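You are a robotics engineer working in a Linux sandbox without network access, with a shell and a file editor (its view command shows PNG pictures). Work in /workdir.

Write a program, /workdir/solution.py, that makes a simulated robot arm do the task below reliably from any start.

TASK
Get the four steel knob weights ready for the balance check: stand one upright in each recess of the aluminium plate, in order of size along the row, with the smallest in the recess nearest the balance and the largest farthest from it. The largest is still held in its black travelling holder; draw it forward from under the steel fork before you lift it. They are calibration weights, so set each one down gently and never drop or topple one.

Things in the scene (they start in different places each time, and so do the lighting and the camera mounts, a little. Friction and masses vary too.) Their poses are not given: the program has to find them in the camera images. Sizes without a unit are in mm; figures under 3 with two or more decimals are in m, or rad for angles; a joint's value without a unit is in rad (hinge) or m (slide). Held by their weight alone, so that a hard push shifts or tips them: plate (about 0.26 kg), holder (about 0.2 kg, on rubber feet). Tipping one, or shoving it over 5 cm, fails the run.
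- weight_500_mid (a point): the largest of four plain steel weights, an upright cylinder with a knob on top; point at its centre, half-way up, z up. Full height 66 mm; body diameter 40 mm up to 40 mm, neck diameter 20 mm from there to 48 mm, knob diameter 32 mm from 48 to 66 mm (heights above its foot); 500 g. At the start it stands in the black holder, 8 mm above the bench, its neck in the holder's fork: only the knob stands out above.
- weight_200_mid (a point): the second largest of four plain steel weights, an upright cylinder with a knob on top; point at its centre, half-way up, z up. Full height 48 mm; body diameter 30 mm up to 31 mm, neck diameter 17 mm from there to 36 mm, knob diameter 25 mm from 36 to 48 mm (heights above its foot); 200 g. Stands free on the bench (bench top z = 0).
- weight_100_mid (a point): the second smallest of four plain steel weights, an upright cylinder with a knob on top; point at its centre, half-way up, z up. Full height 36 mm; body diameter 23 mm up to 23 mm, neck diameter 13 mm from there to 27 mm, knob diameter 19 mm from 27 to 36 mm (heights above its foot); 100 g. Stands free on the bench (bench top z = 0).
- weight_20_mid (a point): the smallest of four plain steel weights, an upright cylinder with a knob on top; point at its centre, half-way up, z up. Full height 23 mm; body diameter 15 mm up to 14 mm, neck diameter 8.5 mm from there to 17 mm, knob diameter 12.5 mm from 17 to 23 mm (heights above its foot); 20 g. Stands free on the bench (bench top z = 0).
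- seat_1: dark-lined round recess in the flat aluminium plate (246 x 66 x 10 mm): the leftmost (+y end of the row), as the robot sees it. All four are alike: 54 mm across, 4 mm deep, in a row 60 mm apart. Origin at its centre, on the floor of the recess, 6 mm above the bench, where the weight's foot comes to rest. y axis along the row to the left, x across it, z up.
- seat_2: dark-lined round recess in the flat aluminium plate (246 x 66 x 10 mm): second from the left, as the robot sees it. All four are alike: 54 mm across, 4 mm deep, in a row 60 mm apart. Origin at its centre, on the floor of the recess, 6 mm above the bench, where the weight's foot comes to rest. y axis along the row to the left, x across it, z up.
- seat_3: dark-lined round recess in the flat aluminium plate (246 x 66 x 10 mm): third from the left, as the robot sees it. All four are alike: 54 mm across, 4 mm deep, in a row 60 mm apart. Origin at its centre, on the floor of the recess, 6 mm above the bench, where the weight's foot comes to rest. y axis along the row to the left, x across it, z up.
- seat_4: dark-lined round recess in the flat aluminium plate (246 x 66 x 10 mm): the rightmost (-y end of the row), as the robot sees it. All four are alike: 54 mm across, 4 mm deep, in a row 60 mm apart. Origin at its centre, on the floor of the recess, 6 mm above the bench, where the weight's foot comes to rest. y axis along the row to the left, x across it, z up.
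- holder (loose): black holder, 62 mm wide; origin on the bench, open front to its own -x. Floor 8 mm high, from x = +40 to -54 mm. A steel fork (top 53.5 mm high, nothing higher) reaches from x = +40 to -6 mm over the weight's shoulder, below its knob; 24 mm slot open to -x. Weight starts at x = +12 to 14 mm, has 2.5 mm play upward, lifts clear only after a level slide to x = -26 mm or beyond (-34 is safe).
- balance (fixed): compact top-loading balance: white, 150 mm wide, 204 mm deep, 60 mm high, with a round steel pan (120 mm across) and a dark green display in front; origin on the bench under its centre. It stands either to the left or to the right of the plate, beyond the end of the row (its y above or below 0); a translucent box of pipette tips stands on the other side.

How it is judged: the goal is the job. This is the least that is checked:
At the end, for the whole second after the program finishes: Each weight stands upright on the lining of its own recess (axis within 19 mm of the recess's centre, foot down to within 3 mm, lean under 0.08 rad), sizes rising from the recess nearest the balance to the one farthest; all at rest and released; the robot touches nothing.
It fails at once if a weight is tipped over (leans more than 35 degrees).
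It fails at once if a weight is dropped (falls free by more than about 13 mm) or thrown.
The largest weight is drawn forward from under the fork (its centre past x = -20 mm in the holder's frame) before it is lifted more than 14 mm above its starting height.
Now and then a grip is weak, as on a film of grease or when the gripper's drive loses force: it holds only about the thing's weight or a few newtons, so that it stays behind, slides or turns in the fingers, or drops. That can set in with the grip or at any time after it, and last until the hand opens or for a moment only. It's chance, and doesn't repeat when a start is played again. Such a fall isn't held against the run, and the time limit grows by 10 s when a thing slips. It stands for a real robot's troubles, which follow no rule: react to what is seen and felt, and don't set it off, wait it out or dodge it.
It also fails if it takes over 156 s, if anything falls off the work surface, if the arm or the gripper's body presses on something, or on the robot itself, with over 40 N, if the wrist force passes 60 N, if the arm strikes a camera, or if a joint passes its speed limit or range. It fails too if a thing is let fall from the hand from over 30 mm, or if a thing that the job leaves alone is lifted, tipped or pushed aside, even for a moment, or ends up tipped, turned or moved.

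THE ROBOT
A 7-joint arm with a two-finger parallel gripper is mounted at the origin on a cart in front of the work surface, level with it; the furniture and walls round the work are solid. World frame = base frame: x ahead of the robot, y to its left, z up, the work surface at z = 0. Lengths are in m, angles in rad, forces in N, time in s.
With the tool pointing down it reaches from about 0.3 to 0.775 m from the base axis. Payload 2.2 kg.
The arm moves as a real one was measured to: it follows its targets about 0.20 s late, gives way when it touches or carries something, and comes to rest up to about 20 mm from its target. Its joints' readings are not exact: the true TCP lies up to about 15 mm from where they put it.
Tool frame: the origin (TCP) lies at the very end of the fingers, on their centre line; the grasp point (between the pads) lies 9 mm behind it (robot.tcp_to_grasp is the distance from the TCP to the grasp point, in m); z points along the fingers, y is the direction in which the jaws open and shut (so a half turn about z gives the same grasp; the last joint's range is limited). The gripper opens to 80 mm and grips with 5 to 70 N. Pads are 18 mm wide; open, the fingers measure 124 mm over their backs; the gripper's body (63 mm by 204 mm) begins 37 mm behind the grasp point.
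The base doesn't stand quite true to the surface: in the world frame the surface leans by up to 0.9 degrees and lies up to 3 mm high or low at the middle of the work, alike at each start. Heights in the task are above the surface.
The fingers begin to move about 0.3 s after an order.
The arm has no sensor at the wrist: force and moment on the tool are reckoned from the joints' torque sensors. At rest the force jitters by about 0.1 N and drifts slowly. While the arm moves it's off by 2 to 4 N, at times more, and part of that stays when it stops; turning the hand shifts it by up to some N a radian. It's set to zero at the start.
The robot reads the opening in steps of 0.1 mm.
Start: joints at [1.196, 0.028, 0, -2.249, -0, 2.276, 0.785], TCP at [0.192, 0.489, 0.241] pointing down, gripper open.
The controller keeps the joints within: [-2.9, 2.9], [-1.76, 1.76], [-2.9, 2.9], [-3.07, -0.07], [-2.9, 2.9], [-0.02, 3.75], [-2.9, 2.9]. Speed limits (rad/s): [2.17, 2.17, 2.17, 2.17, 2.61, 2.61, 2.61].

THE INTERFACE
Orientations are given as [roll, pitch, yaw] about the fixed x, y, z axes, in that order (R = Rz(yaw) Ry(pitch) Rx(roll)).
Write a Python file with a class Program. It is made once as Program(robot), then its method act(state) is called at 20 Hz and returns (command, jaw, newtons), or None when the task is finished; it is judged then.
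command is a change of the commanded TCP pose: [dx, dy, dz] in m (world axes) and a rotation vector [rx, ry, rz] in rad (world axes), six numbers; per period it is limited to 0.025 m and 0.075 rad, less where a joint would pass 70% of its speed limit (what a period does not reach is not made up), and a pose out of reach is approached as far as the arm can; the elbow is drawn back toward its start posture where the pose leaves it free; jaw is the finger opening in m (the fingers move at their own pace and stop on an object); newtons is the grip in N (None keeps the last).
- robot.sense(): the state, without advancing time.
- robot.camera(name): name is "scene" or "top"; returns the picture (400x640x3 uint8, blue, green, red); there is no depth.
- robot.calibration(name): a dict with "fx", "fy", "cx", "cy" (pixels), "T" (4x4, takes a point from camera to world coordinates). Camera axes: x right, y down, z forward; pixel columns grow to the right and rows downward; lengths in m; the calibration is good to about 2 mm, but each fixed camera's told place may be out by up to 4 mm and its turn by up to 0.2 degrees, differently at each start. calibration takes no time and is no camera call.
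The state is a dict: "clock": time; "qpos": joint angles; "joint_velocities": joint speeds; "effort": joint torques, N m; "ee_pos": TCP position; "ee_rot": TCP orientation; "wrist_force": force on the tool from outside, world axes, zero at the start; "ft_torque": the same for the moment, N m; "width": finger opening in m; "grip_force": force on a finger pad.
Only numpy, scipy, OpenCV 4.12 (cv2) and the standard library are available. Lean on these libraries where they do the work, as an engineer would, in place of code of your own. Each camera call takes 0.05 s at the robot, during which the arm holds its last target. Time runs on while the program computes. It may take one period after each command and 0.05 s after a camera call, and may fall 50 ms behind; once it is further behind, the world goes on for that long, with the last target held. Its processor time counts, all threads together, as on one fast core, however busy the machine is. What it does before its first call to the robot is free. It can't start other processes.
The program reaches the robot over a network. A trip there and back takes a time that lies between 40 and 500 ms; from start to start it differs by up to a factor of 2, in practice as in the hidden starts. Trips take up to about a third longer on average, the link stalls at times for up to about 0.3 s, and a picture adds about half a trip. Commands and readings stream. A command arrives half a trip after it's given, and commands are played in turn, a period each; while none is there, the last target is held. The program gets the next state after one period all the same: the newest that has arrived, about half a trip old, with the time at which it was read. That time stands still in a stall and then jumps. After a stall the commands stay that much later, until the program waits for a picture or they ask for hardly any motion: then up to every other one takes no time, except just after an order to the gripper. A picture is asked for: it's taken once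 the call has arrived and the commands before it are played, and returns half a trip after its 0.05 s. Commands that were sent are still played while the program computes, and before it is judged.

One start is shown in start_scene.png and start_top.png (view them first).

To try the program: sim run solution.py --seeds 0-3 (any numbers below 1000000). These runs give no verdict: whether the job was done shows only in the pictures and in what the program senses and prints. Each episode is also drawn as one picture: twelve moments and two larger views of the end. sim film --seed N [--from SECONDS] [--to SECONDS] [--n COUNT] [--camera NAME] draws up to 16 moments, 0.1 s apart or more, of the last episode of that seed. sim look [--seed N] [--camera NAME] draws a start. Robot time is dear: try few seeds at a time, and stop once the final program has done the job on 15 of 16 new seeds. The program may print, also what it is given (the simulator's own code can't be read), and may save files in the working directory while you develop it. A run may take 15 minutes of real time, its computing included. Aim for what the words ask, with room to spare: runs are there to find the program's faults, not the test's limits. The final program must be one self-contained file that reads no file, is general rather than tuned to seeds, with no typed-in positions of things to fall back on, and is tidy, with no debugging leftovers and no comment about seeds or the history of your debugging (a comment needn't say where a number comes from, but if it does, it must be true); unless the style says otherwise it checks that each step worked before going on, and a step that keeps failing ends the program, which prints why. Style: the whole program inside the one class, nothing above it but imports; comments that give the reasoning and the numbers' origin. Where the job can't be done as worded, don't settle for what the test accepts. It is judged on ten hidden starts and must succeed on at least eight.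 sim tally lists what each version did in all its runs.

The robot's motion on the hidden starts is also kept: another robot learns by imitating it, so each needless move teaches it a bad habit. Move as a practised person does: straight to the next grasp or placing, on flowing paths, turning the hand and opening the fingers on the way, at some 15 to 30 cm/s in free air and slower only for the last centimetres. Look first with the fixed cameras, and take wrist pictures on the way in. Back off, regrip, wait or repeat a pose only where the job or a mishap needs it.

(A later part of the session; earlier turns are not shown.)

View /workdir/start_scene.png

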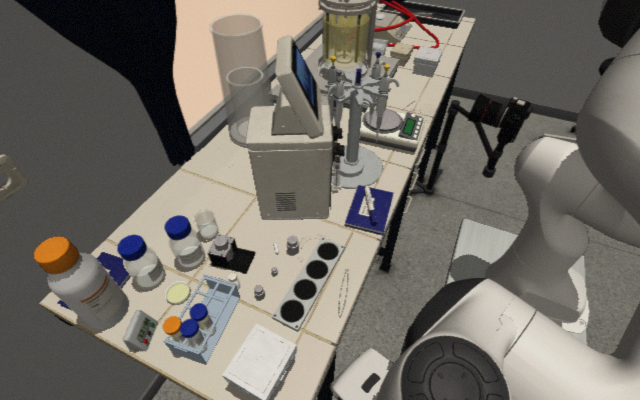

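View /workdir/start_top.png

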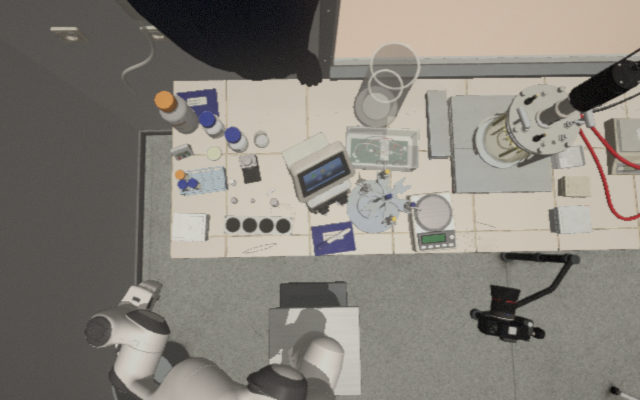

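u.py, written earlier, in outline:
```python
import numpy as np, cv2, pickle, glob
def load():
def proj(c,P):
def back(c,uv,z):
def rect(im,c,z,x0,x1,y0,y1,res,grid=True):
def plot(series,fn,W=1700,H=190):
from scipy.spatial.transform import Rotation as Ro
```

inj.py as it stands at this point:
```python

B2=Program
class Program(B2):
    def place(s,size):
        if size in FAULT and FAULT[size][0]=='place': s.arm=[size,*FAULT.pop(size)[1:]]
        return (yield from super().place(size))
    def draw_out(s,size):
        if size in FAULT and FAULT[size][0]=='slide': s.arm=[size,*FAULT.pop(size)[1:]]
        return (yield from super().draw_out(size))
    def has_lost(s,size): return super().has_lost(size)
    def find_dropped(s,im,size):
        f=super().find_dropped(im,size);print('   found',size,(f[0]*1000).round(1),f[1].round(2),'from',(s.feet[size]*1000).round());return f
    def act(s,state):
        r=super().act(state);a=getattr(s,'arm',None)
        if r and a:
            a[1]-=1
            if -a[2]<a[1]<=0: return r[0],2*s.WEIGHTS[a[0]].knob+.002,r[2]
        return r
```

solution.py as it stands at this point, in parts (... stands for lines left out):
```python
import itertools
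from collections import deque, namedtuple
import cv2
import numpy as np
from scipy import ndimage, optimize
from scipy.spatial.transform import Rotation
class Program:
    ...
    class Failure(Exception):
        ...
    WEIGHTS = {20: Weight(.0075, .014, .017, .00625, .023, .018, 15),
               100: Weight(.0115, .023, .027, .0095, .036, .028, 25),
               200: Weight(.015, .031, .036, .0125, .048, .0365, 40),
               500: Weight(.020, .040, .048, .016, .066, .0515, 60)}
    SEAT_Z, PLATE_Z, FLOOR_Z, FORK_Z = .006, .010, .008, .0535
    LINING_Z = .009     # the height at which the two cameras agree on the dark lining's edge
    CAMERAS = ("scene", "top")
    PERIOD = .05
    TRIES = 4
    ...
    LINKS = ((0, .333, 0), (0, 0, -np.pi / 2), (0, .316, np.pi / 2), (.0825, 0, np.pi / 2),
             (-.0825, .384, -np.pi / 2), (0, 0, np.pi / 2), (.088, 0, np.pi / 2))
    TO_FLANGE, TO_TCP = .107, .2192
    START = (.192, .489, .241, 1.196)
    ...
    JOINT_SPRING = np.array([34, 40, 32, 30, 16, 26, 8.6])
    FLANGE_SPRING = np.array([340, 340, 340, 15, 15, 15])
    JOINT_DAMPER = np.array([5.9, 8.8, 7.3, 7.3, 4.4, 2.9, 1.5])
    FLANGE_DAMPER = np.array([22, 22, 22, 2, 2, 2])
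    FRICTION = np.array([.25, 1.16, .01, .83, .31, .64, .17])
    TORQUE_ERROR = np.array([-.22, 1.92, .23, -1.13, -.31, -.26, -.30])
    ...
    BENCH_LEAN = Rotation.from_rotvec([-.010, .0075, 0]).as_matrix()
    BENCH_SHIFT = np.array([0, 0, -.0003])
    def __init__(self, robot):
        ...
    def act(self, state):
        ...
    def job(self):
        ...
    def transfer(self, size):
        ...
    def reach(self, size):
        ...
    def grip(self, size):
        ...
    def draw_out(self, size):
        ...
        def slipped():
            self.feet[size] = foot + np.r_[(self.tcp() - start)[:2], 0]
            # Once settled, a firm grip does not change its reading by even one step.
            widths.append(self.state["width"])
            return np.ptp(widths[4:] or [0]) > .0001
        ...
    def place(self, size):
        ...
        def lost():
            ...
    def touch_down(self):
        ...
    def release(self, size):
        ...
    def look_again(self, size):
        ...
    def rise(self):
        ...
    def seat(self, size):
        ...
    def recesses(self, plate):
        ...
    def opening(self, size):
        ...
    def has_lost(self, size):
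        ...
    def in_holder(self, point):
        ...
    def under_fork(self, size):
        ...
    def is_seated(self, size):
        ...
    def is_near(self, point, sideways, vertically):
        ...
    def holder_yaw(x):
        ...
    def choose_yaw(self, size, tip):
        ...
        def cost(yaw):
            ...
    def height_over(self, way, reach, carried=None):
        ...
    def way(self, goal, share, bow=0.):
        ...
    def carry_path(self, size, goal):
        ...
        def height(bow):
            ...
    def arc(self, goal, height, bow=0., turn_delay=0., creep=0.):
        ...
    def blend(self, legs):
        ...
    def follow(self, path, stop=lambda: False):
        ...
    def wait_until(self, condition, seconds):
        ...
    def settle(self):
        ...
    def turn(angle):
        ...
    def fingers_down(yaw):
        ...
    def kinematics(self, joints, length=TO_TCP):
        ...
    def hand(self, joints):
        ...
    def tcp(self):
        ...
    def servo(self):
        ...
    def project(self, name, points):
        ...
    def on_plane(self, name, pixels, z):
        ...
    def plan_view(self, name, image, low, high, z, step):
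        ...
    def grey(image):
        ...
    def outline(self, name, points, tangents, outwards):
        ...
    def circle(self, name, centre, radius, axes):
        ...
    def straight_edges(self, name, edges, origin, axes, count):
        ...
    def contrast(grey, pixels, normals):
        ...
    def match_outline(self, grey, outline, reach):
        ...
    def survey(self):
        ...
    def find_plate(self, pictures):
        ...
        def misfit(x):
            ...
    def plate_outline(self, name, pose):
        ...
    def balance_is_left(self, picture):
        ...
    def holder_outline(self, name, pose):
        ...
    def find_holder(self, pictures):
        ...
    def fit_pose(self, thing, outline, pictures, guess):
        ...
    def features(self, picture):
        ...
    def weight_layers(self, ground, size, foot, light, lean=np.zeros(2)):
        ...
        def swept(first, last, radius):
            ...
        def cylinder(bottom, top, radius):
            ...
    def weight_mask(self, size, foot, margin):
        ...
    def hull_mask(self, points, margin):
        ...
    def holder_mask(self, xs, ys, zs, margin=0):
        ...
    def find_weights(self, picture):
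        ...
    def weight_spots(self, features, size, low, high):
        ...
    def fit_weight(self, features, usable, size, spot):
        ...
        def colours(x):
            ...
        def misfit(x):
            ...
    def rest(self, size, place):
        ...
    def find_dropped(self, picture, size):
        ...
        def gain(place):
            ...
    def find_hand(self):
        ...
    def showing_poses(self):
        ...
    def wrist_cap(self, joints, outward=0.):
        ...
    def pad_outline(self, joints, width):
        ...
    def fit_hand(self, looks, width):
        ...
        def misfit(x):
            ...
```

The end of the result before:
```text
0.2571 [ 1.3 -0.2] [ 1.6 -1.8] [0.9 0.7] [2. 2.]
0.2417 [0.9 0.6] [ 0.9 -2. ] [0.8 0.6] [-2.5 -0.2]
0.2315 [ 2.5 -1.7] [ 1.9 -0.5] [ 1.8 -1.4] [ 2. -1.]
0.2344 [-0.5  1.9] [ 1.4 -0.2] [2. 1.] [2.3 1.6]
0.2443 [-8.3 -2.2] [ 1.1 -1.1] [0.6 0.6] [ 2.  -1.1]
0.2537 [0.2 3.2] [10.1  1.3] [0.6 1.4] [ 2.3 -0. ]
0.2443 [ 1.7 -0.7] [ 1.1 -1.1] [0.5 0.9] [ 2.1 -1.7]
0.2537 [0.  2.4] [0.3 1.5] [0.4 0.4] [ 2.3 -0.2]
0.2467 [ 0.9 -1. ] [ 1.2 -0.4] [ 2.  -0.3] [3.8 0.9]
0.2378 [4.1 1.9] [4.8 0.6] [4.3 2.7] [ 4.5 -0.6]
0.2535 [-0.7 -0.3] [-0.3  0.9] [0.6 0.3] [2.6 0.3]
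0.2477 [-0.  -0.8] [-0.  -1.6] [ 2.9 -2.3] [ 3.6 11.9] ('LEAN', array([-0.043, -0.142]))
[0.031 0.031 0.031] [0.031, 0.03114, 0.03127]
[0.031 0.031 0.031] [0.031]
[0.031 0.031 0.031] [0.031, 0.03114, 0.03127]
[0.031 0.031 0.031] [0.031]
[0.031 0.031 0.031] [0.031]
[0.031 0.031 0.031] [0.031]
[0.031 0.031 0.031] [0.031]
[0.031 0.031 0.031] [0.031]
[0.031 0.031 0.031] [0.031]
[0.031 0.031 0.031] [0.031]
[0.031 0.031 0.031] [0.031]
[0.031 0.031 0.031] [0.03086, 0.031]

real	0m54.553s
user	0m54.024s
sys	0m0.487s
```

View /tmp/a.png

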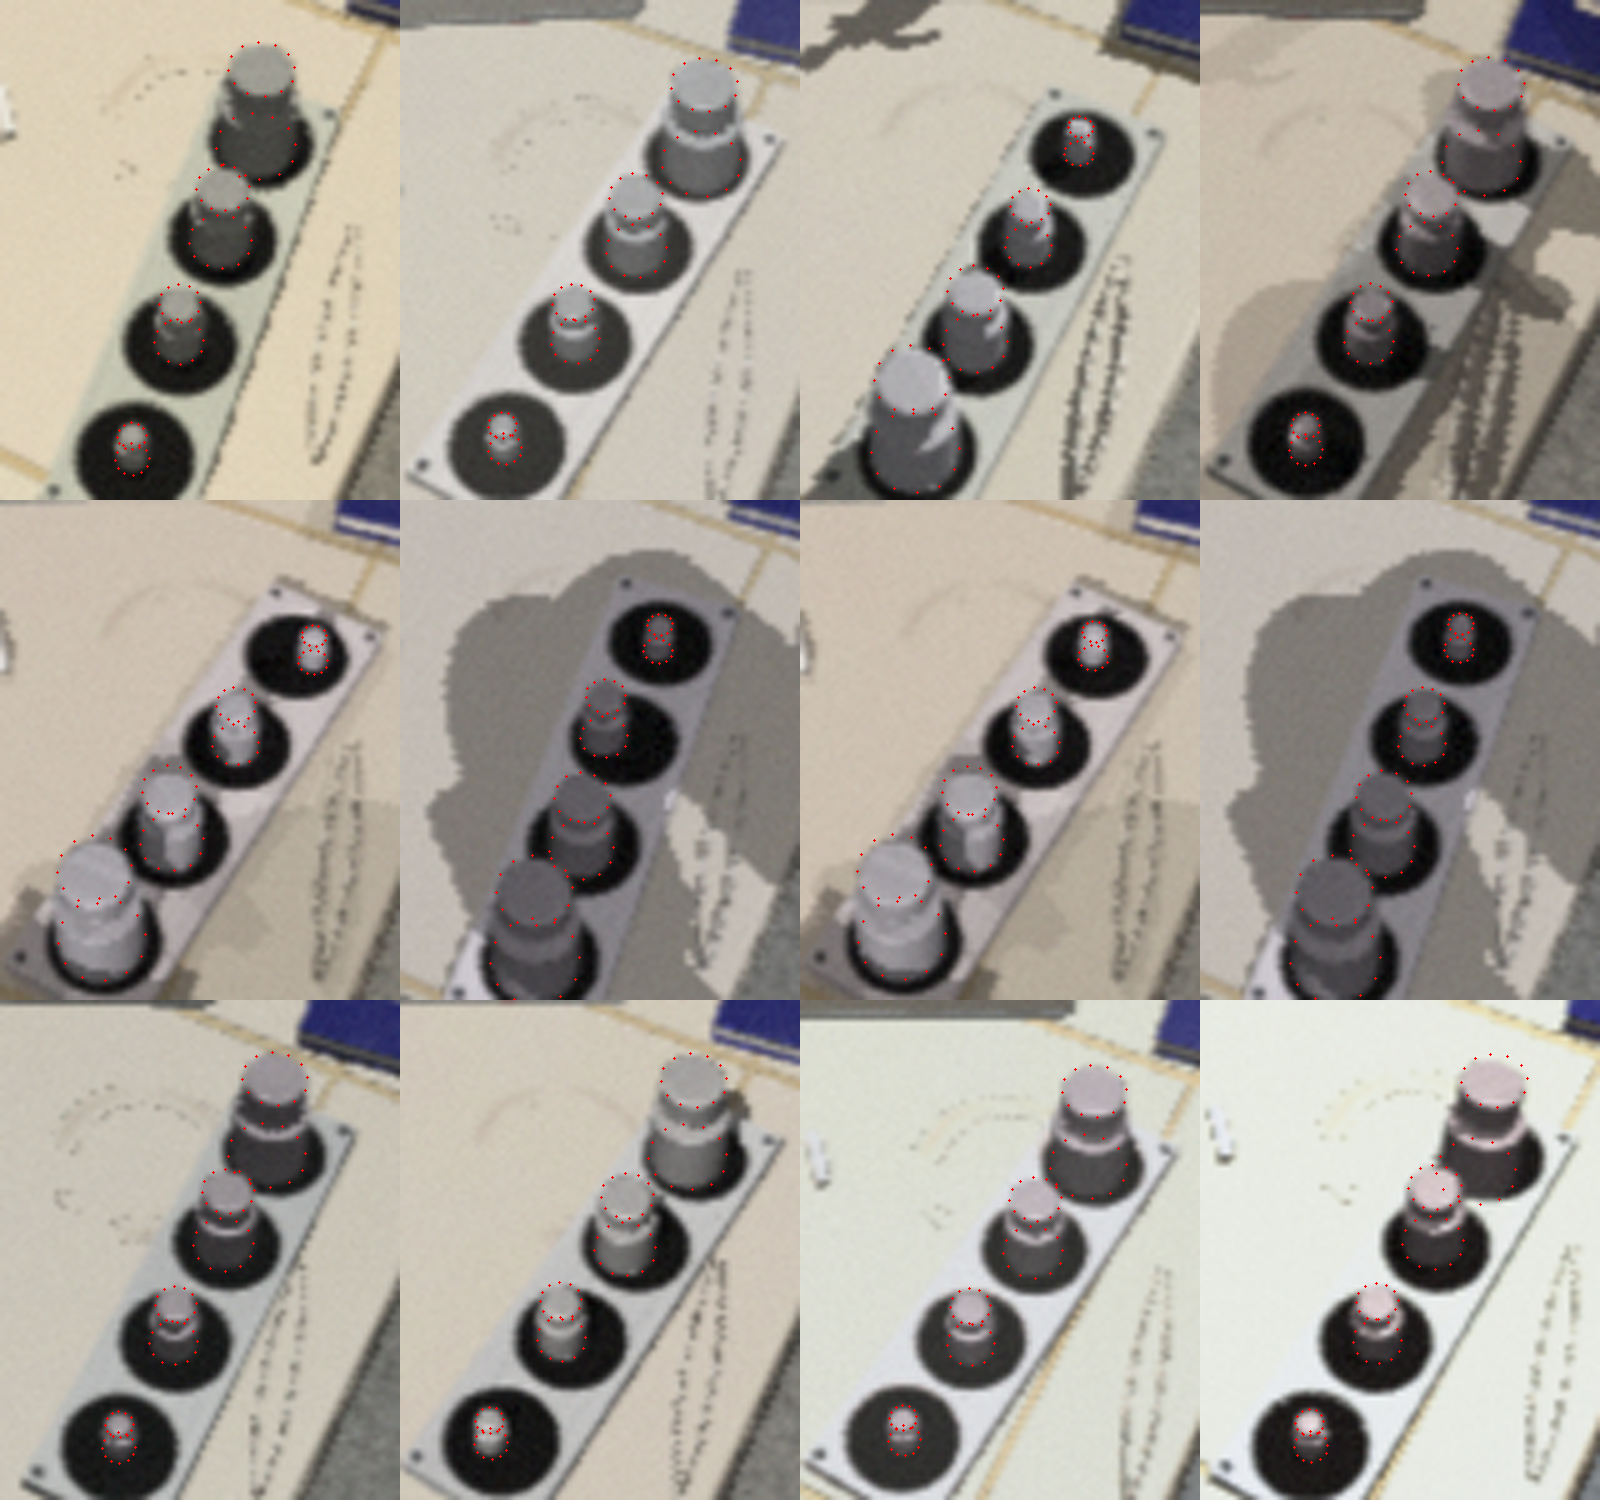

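```bash
cd /workdir; python3 - <<'E'
s=open('solution.py').read()
def R(a,b):
    global s
    assert a in s,a
    s=s.replace(a,b)
R('''            # Once settled, a firm grip does not change its reading by even one step.
            widths.append(self.state["width"])
            return np.ptp(widths[4:] or [0]) > .0001''','''            # Once the grip has settled, it narrows only if the knob has shifted on the pads.
            widths.append(self.state["width"])
            return len(widths) > 5 and widths[-1] < widths[4] - .0001''')
open('solution.py','w').write(s)
s=open('inj.py').read()
R("        return (yield from super().place(size))","""        s.off=OFF.pop(size,0) if size not in FAULT else 0
        r=yield from super().place(size)
        if np.any(s.off): r=r or 'forced'
        s.off=0;return r
    def seat(s,size): return super().seat(size)+getattr(s,'off',0)""")
open('inj.py','w').write(s)
E
mk(){ (cat solution.py devtail.py; echo "FAULT=$1"; echo "OFF=$2"; cat inj.py) > devi.py; }
mk "{500:('slide',4,14)}" "{500:(0,.010),200:(.016,0)}"; sim run devi.py --seeds 5 | grep -v "after rel"
mk "{100:('place',16,5),500:('place',22,6)}" "{}"; sim run devi.py --seeds 6 | grep -v "after rel"
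```

```text
seed 5: ran (68.19 s, 5.04 s of it while the program computed)
  peaks (forces smoothed over 0.04 s; joint_speed as a share of its limit): {'wrist_N': 6.25, 'joint_speed': 0.51}
  printed:
    20 pick t5.9 [ 0.9  0.4 -0.4] w 11.5 yaw 123 
    20 down t8.7 [0.2 0.1 0. ] w 11.5 F [-0.4 -1.4  3.2]
    20 g seated at 9.2 s
    100 pick t12.2 [ 0.5  0.4 -0.2] w 18.1 yaw 84 
    100 down t14.9 [-0.2  1.   0.1] w 18.1 F [-1.7 -1.3  2.4]
    100 g seated at 15.4 s
    200 pick t18.0 [ 0.8 -0.7 -0.3] w 24.0 yaw 66 
    200 down t20.9 [1.4 2.2 3.9] w 24.0 F [-1.3 -2.5  4.1]
    200 g: it did not land as expected; looking again
       found 200 [455.9 163.8   8.8] [-0.19 -0.02] from [456. 164.   6.]
    200 pick t29.9 [-7.2 -0.2  0.4] w 24.5 yaw 90 
    200 down t32.0 [ 0.1 -0.5  2.6] w 24.5 F [-1.5 -2.5  3. ]
    200 g: it did not land as expected; looking again
       found 200 [441.2 161.7   6. ] [0. 0.] from [439. 162.   6.]
    200 g seated at 36.2 s
    500 pick t41.9 [ 0.3  0.3 -1. ] w 31.1 yaw 42 
    500 down t46.1 [1.9 0.8 4. ] w 30.9 F [-2.1 -2.6  1.2]
    500 g: it did not land as expected; looking again
       found 500 [437.1 117.    9.4] [-0.01 -0.17] from [438. 113.   6.]
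    500 pick t56.1 [-0.1 -8.9  0.2] w 31.0 yaw 96 
    500 down t58.3 [ 0.6 -8.   3.2] w 30.9 F [-1.6 -2.6 -0.2]
    500 g: it did not land as expected; looking again
       found 500 [436.2  99.6   6. ] [0. 0.] from [437.  94.   6.]
    500 g seated at 62.9 s
    20 final off-centre [-1.5 -0.3] 
    100 final off-centre [-1.5 -1.2] 
    200 final off-centre [ 2.4 -0.1] 
    500 final off-centre [ 0.3 -2.4] 
    holder moved [-0.   0.   0.1] joint err [ 1.  13.   2.1 -0.8  0.4  1.5  0. ]
    plate moved [0. 0. 0.]
seed 5 drawn, picture: /workdir/pics/film_42_5.png
1 run
seed 6: ran (46.53 s, 3.88 s of it while the program computed)
  peaks (forces smoothed over 0.04 s; joint_speed as a share of its limit): {'wrist_N': 5.61, 'joint_speed': 0.51}
  printed:
    20 pick t6.1 [0.4 0.4 0.7] w 11.5 yaw 90 
    20 down t8.8 [-0.4  0.9 -0.2] w 11.5 F [-4.6  0.8  2.9]
    20 g seated at 9.2 s
    100 pick t11.8 [ 0.3 -0.1  0. ] w 18.1 yaw 78 
    100 g: it slipped out of the fingers; looking again
       found 100 [480.5 233.4   0. ] [0. 0.] from [443. 210.  30.]
    100 pick t22.0 [0.6 0.4 0.2] w 18.3 yaw 93 
    100 down t24.5 [ 0.1  0.8 -0.1] w 18.1 F [-2.2 -1.   1.8]
    100 g seated at 25.0 s
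    200 pick t27.5 [ 1.  -0.4 -0. ] w 24.0 yaw 93 
    200 down t30.1 [ 1.2 -0.5  0. ] w 24.0 F [-2.6  0.5  1.7]
    200 g seated at 30.6 s
    500 pick t34.0 [-0.  -0.  -0.9] w 31.0 yaw 42 
    500 g: it slipped out of the fingers; looking again
    Stopped the 500 g weight is not to be seen standing anywhere near
    20 final off-centre [-0.7  0.6] 
    100 final off-centre [ 0.  -0.2] 
    200 final off-centre [-7.1  3.7] 
    the 500 g weight is not to be seen standing anywhere near
    holder moved [0.  0.  0.1] joint err [ 1.1  8.5  2.4 -3.2  0.9 -0.4  0. ]
    plate moved [0. 0. 0.]
seed 6 drawn, picture: /workdir/pics/film_43_6.png
1 run
```

```bash
cd /workdir; python3 - <<'E'
from u import *
np.set_printoptions(suppress=True,precision=1,linewidth=200)
log,P=pickle.load(open(sorted(glob.glob('ex/r_*'))[-1],'rb'))
for l in log:
    s=l[0]
    if 36.4<s['clock']<38.4: print(round(s['clock'],2),l[3][:3]*1000,l[4]*1000,s['wrist_force'],round(s['width']*1000,2),round(s['grip_force'],1))
o=[]
for n,im,st,c in P[4:]:
    if n=='scene':
        cx,cy=proj(c,[.48,.17,.02]).astype(int);o.append(cv2.resize(im[cy-55:cy+50,cx-50:cx+50],None,fx=6,fy=6,interpolation=cv2.INTER_CUBIC))
cv2.imwrite('/tmp/a.png',np.hstack(o))
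E
```

View /tmp/a.png

```text
36.62 [462.  107.2  78.6] [535.7 156.4  81. ] [-3.4 -0.  -5.2] 31.0 60.0
36.66 [454.3 101.9  78.6] [528.7 151.5  81.6] [-1.2 -1.1 -4.8] 31.83 4.6
36.72 [447.5  97.2  78.6] [522.2 147.   83.9] [-2.6  0.5 -0.1] 33.36 0.0
36.77 [441.8  93.3  78.6] [518.4 144.8  86.8] [-1.5  0.3 -0.1] 33.78 0.0
36.82 [437.   90.   78.6] [514.2 142.8  89.5] [-1.6  0.4 -0.2] 33.92 0.0
36.87 [433.3  87.5  78.5] [508.6 139.8  91.3] [-1.6  1.4 -0.1] 33.92 0.0
36.92 [430.6  85.6  78.2] [501.8 135.4  92.1] [-2.9  2.1  1.6] 34.05 0.0
36.97 [428.7  84.3  77.3] [494.  129.8  92.1] [-1.8  0.3 -0.3] 34.05 0.0
37.02 [427.7  83.6  75.7] [484.3 122.3  91.4] [-3.2  1.1 -0.2] 34.05 0.0
37.07 [427.2  83.3  73.5] [477.3 116.7  90.7] [-3.7  0.6  0.5] 34.05 0.0
37.12 [427.1  83.2  70.9] [469.2 110.3  89.9] [-4.5 -0.4 -0.3] 33.22 0.0
37.17 [427.1  83.2  68.3] [461.6 104.5  89.1] [-3.9 -0.2  0.6] 29.88 0.0
37.22 [427.1  83.2  66.4] [454.8  99.4  88.5] [-4.   0.1 -0.3] 25.58 0.0
37.26 [427.1  83.2  65.3] [449.8  95.8  88.1] [-3.  -0.2 -0. ] 21.54 0.0
37.32 [427.1  83.2  64.9] [443.8  92.   87.6] [-3.6 -0.4 -0.5] 15.85 0.0
37.37 [427.1  83.2  65.1] [439.9  89.7  87.1] [-3.3 -0.5 -0.3] 10.84 0.0
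37.42 [427.1  83.2  66. ] [436.9  88.3  86.1] [-4.  -1.1  0.5] 5.84 0.0
37.47 [427.1  83.2  68. ] [434.9  87.4  84.5] [-4.3 -0.4  1.1] 2.08 0.0
37.52 [427.1  83.2  71.1] [433.5  86.7  82.9] [-4.8  0.4  1.6] 0.69 0.0
37.57 [427.1  83.2  75.1] [432.9  86.1  81.2] [-4.9  0.9  0.9] 0.42 0.0
37.62 [427.1  83.2  79.4] [432.8  85.5  79.3] [-4.2  0.9  1.3] 0.42 0.0
37.67 [427.1  83.2  83.5] [432.7  84.9  77.4] [-4.1  0.6  0.9] 0.42 0.0
37.72 [427.1  83.2  86.9] [432.2  84.3  75.4] [-4.  -1.3  0.2] 0.42 0.0
37.77 [427.1  83.2  89.3] [431.1  83.9  73.2] [-4.1 -0.4 -0.9] 0.42 0.0
37.82 [427.1  83.2  90.6] [430.   83.7  71.6] [-2.5  0.3 -1. ] 0.42 0.0
37.87 [427.1  83.2  91. ] [429.   83.5  71. ] [-2.6  0.8  0.7] 0.42 0.0
37.92 [427.1  83.2  91. ] [428.2  83.3  70.8] [-2.6  0.4 -0. ] 0.42 0.0
37.97 [427.1  83.2  91. ] [427.4  83.1  71.3] [-2.9 -0.   0.3] 0.42 0.0
38.02 [427.1  83.2  91.3] [426.8  82.7  73. ] [-1.7 -0.5  0.2] 0.42 0.0
38.07 [427.1  83.2  92.1] [426.6  82.4  75. ] [-2.4  0.3  0.1] 0.42 0.0
38.12 [427.1  83.2  93.4] [426.7  82.2  78.1] [-4.   0.5 -1. ] 0.42 0.0
38.16 [427.1  83.2  95.5] [427.  82.  81.] [-3.5  0.2 -1.2] 0.42 0.0
38.22 [427.1  83.2  98.3] [427.6  81.7  85.1] [-4.  -0.1 -1.2] 0.42 0.0
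38.27 [427.1  83.2 102. ] [428.1  81.6  88.2] [-4.8 -0.9 -1.3] 0.42 0.0
38.32 [427.1  83.2 106.5] [428.4  81.5  90.5] [-2.9 -0.6  0.4] 0.42 0.0
38.37 [426.9  83.4 111.9] [428.5  81.4  92.1] [-3.9 -0.2  1.3] 0.42 0.0
```

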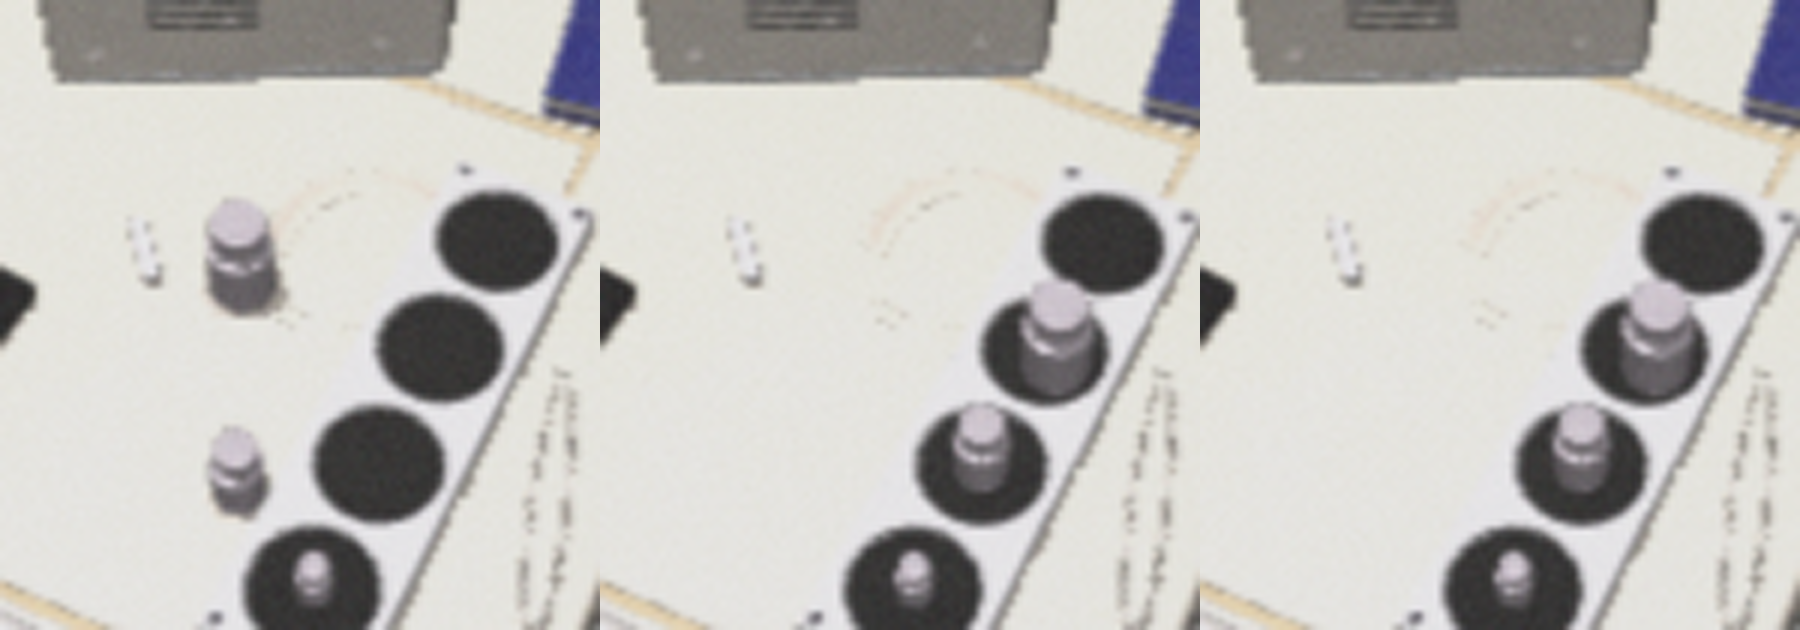

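```bash
cd /workdir; sim film --seed 6 --from 36.5 --to 39.5 --n 16
```

View /workdir/pics/film_43_6.png

```text
picture: /workdir/pics/part_1_6.png
```

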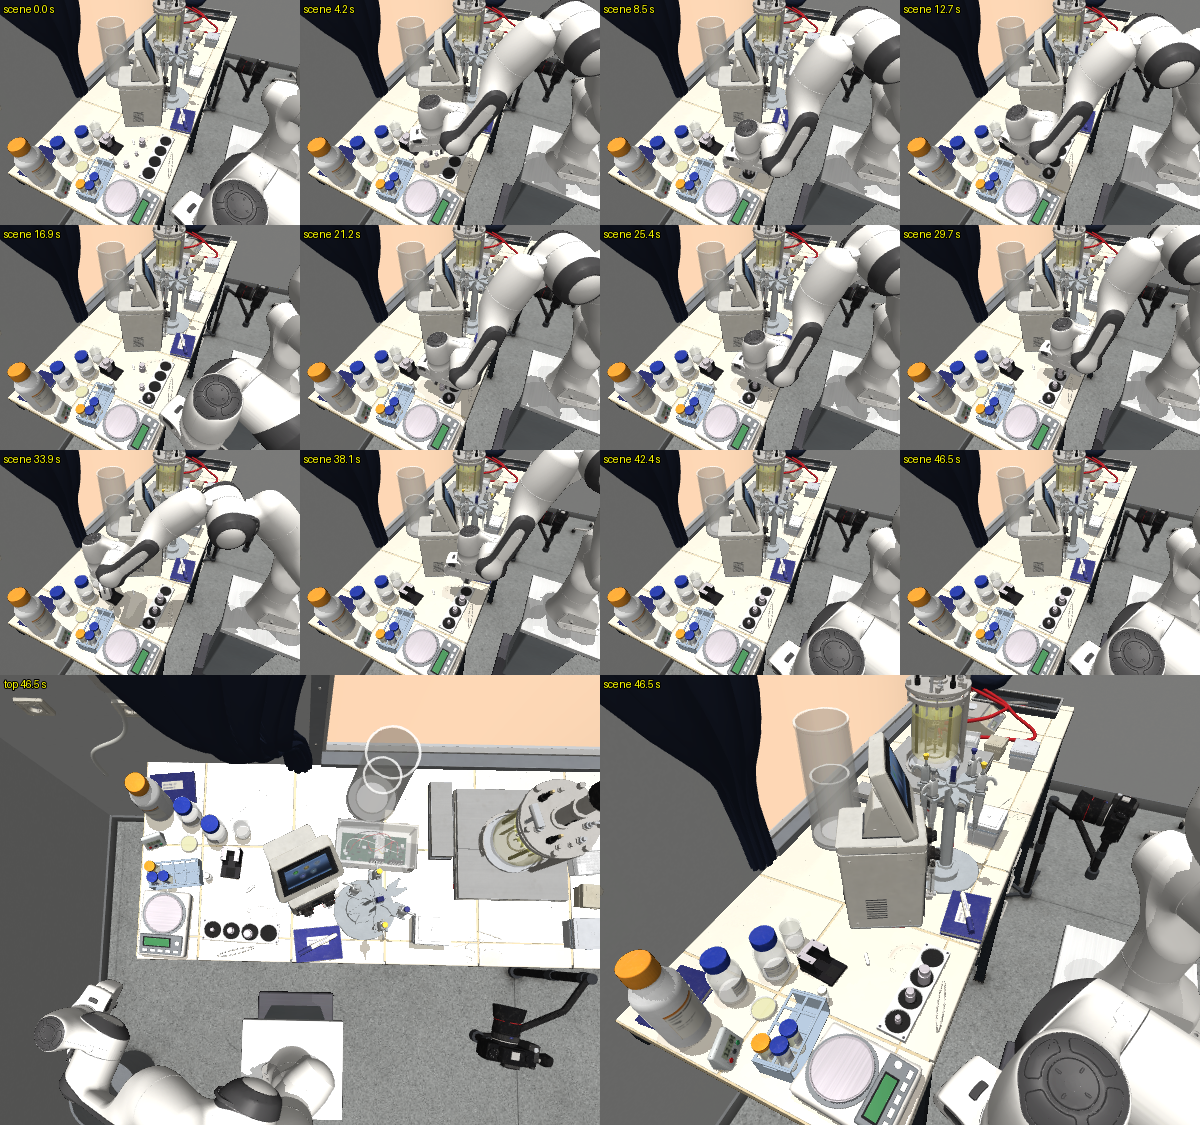

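```bash
cd /workdir; python3 -c "
import cv2,numpy as np
im=cv2.imread('pics/part_1_6.png');print(im.shape)
H,W=im.shape[0]//4,im.shape[1]//4
o=[cv2.resize(im[r*H+int(H*.45):r*H+int(H*.9),c*W+int(W*.35):c*W+int(W*.7)],(440,400),interpolation=cv2.INTER_CUBIC) for r in range(3) for c in range(4)]
cv2.imwrite('/tmp/a.png',np.vstack([np.hstack(o[i:i+4]) for i in(0,4,8)]))"
```

View /tmp/a.png

```text
(900, 1200, 3)
```

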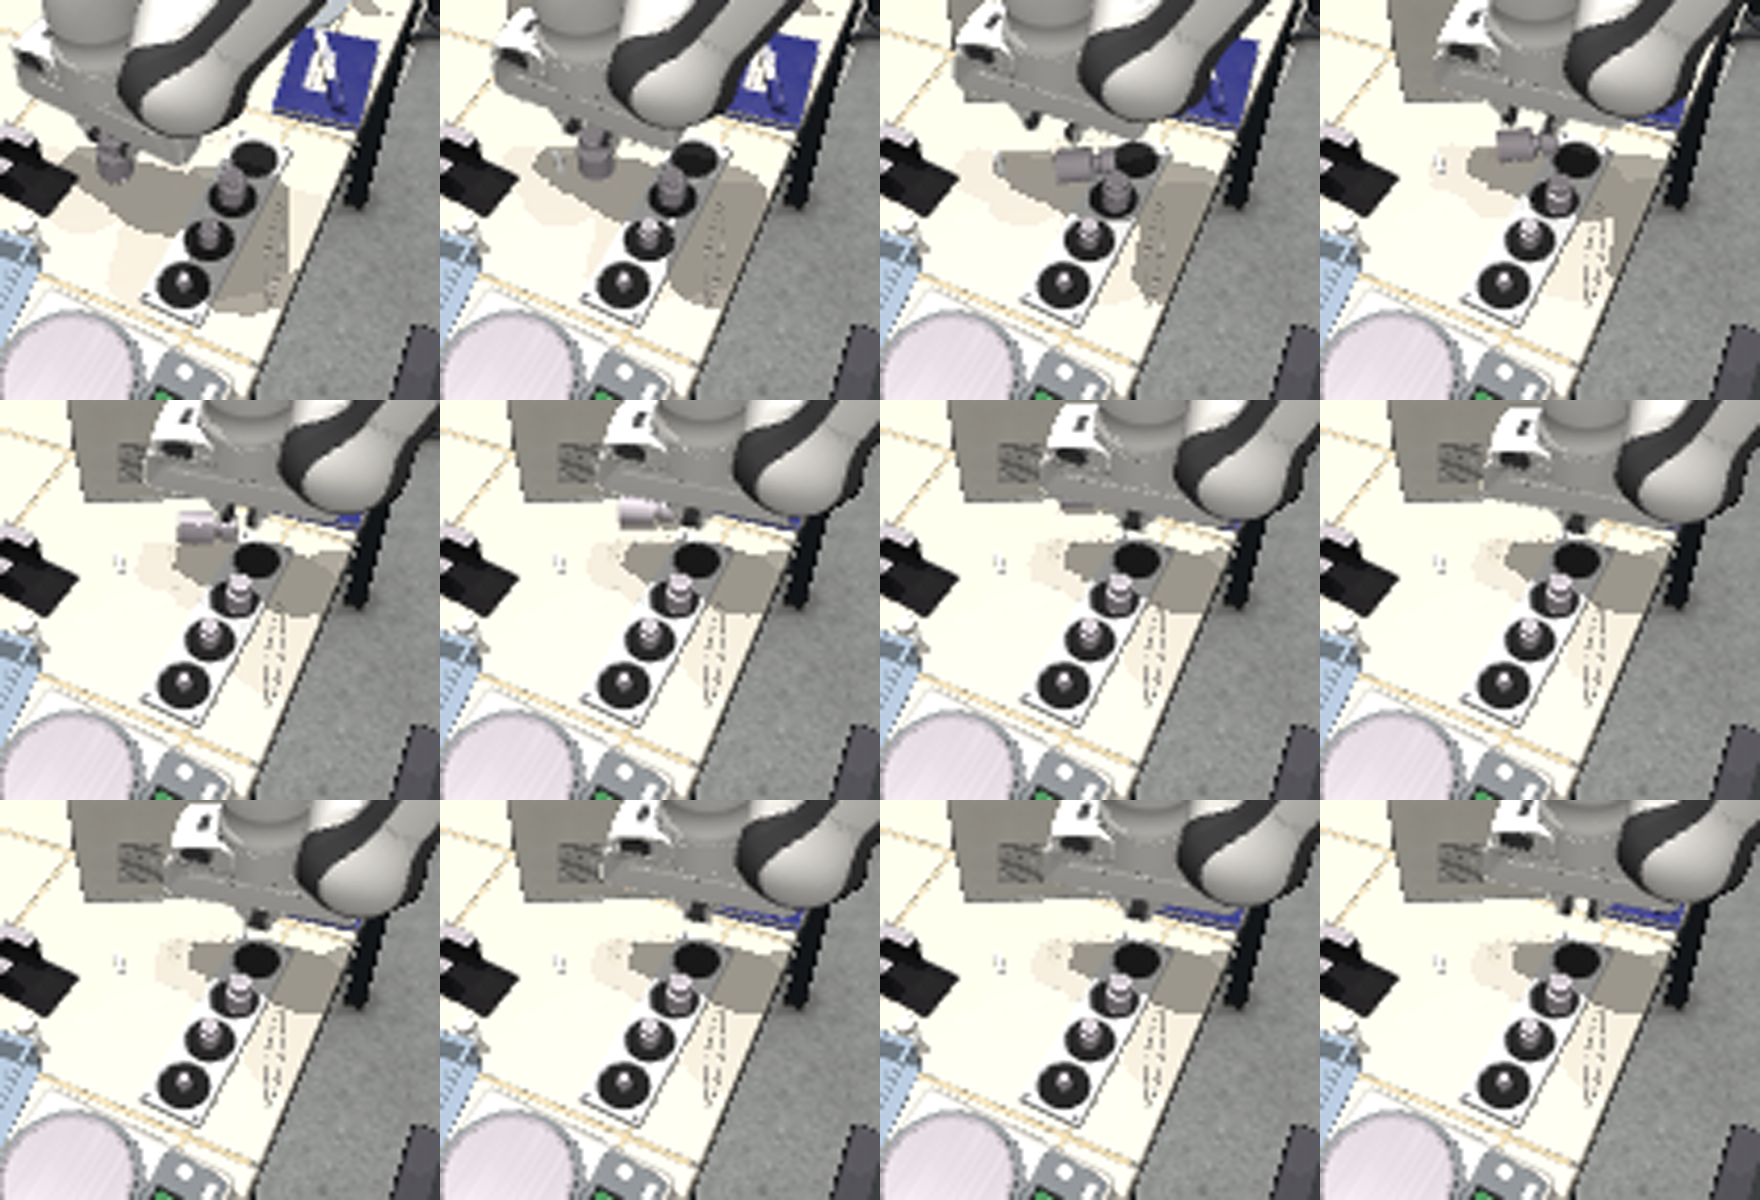

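```bash
cd /workdir; cat > scan.py <<'E'
from u import *
import sys
from scipy import ndimage
np.set_printoptions(suppress=True,precision=2,linewidth=200)
n=0
for f in sorted(glob.glob('ex/r_*'))[int(sys.argv[1]):]:
    log,P=pickle.load(open(f,'rb'));t=np.array([l[0]['clock'] for l in log]);g=np.array([l[0]['grip_force'] for l in log]);w=np.array([l[0]['width'] for l in log])*1000;j=np.array([l[6] for l in log])
    lab,k=ndimage.label(j==0)
    for i in range(1,k+1):
        I=np.where(lab==i)[0];I=I[g[I].cumsum()>0][2:];n+=1
        if len(I)==0: continue
        if np.ptp(w[I])>.1 or g[I].min()<.9*np.median(g[I]):
            ch=[x for x in I if w[x]!=w[x-1] or abs(g[x]-g[x-1])>3][:9]
            print(f[-10:-4],round(t[I[0]],1),round(t[I[-1]],1),[(round(t[x],2).item(),round(w[x],2).item(),round(g[x],1).item(),int(log[x][4][2]*1000)) for x in ch])
print(n)
E
python3 scan.py 0
```

```text
0.2571 23.3 27.0 [(23.26, 31.0, 60.0, 56), (23.56, 31.14, 44.3, 56), (23.6, 31.28, 38.8, 56), (24.16, 31.0, 60.0, 56)]
0.2417 24.1 29.6 [(24.48, 50.87, 0.0, 57), (24.5, 49.76, 0.0, 57), (24.58, 42.81, 0.0, 57), (24.63, 37.95, 0.6, 57), (24.68, 32.94, 1.5, 57), (24.73, 31.0, 59.9, 57), (27.13, 30.86, 60.0, 85)]
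0.2315 25.4 29.9 [(25.42, 31.0, 59.9, 56), (25.62, 31.14, 45.1, 56), (25.67, 31.28, 41.6, 56), (27.37, 31.0, 60.0, 60)]
0.2443 25.1 29.2 [(25.06, 31.0, 60.0, 56), (25.27, 31.55, 19.0, 56), (25.32, 31.69, 10.6, 56), (26.71, 31.0, 60.0, 59)]
0.2537 26.2 31.3 [(26.5, 51.85, 0.0, 56), (26.55, 49.21, 0.0, 56), (26.57, 47.96, 0.0, 56), (26.85, 31.0, 60.0, 56)]
0.2378 12.7 15.5 [(12.73, 18.07, 25.2, 27), (12.78, 17.93, 25.0, 27)]
0.2535 5.9 7.5 [(6.17, 12.23, 1.4, 18), (6.21, 13.62, 0.0, 19), (6.26, 14.18, 0.0, 22), (6.32, 14.46, 0.0, 26), (6.56, 14.18, 0.0, 44), (6.62, 10.42, 0.0, 46), (6.67, 5.98, 0.0, 47), (6.72, 2.22, 0.0, 47), (6.76, 0.97, 0.0, 47)]
0.2535 21.4 23.0 [(21.78, 18.76, 2.0, 28), (21.82, 20.02, 0.0, 29), (21.88, 20.71, 0.0, 32), (21.92, 20.85, 0.0, 35), (21.98, 20.99, 0.0, 39), (22.18, 20.57, 0.0, 55), (22.23, 16.96, 0.0, 57), (22.27, 14.04, 0.0, 58), (22.33, 7.78, 0.0, 59)]
0.2535 36.4 37.9 [(36.76, 25.85, 0.0, 37), (36.79, 26.41, 0.0, 39), (36.85, 26.83, 0.0, 43), (36.91, 26.97, 0.0, 48), (37.16, 26.83, 0.0, 68), (37.2, 24.88, 0.0, 69), (37.25, 20.85, 0.0, 70), (37.27, 19.32, 0.0, 70), (37.5, 0.83, 0.0, 69)]
0.2535 52.3 55.1 [(52.29, 31.0, 60.0, 58), (53.89, 31.83, 4.7, 58), (53.94, 33.22, 0.0, 60), (53.98, 33.64, 0.0, 63), (54.04, 33.92, 0.0, 68), (54.18, 34.05, 0.0, 82), (54.44, 33.22, 0.0, 90), (54.49, 29.88, 0.0, 89), (54.54, 25.58, 0.0, 89)]
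0.2477 17.9 20.1 [(18.96, 25.16, 0.1, 66), (19.01, 26.41, 0.0, 66), (19.04, 26.69, 0.0, 66), (19.1, 26.97, 0.0, 67), (19.21, 25.85, 0.0, 68), (19.24, 23.63, 0.0, 68), (19.3, 18.49, 0.0, 69), (19.35, 13.76, 0.0, 69), (19.4, 8.76, 0.0, 69)]
0.2477 27.6 30.3 [(27.92, 24.19, 29.9, 36), (27.97, 24.46, 14.7, 36), (28.08, 23.91, 40.2, 40), (28.12, 23.77, 40.0, 43)]
0.2477 40.2 44.6 [(40.89, 31.83, 5.1, 58), (40.93, 33.08, 0.2, 58), (40.98, 33.64, 0.5, 58), (41.04, 33.92, 0.5, 58), (41.14, 34.05, 0.7, 58), (41.59, 33.36, 0.5, 58), (41.64, 30.86, 60.0, 58)]
0.2477 41.9 46.1 [(41.93, 31.0, 60.0, 58), (42.5, 32.94, 0.0, 58), (42.55, 33.64, 0.6, 58), (42.6, 33.92, 0.5, 58), (42.7, 34.05, 0.6, 58), (43.19, 31.83, 2.3, 58), (43.25, 30.86, 60.0, 58)]
0.2592 11.8 14.3 [(13.02, 18.49, 7.4, 57), (13.08, 20.15, 0.0, 57), (13.12, 20.71, 0.0, 57), (13.18, 20.85, 0.0, 58), (13.22, 20.99, 0.0, 58), (13.28, 20.57, 0.0, 58), (13.32, 17.65, 0.0, 58), (13.38, 13.34, 0.0, 58), (13.42, 8.62, 0.0, 57)]
0.2592 34.0 37.9 [(33.97, 31.0, 60.0, 58), (36.66, 31.83, 4.6, 81), (36.72, 33.36, 0.0, 83), (36.77, 33.78, 0.0, 86), (36.82, 33.92, 0.0, 89), (36.92, 34.05, 0.0, 92), (37.12, 33.22, 0.0, 89), (37.17, 29.88, 0.0, 89), (37.22, 25.58, 0.0, 88)]
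64
```

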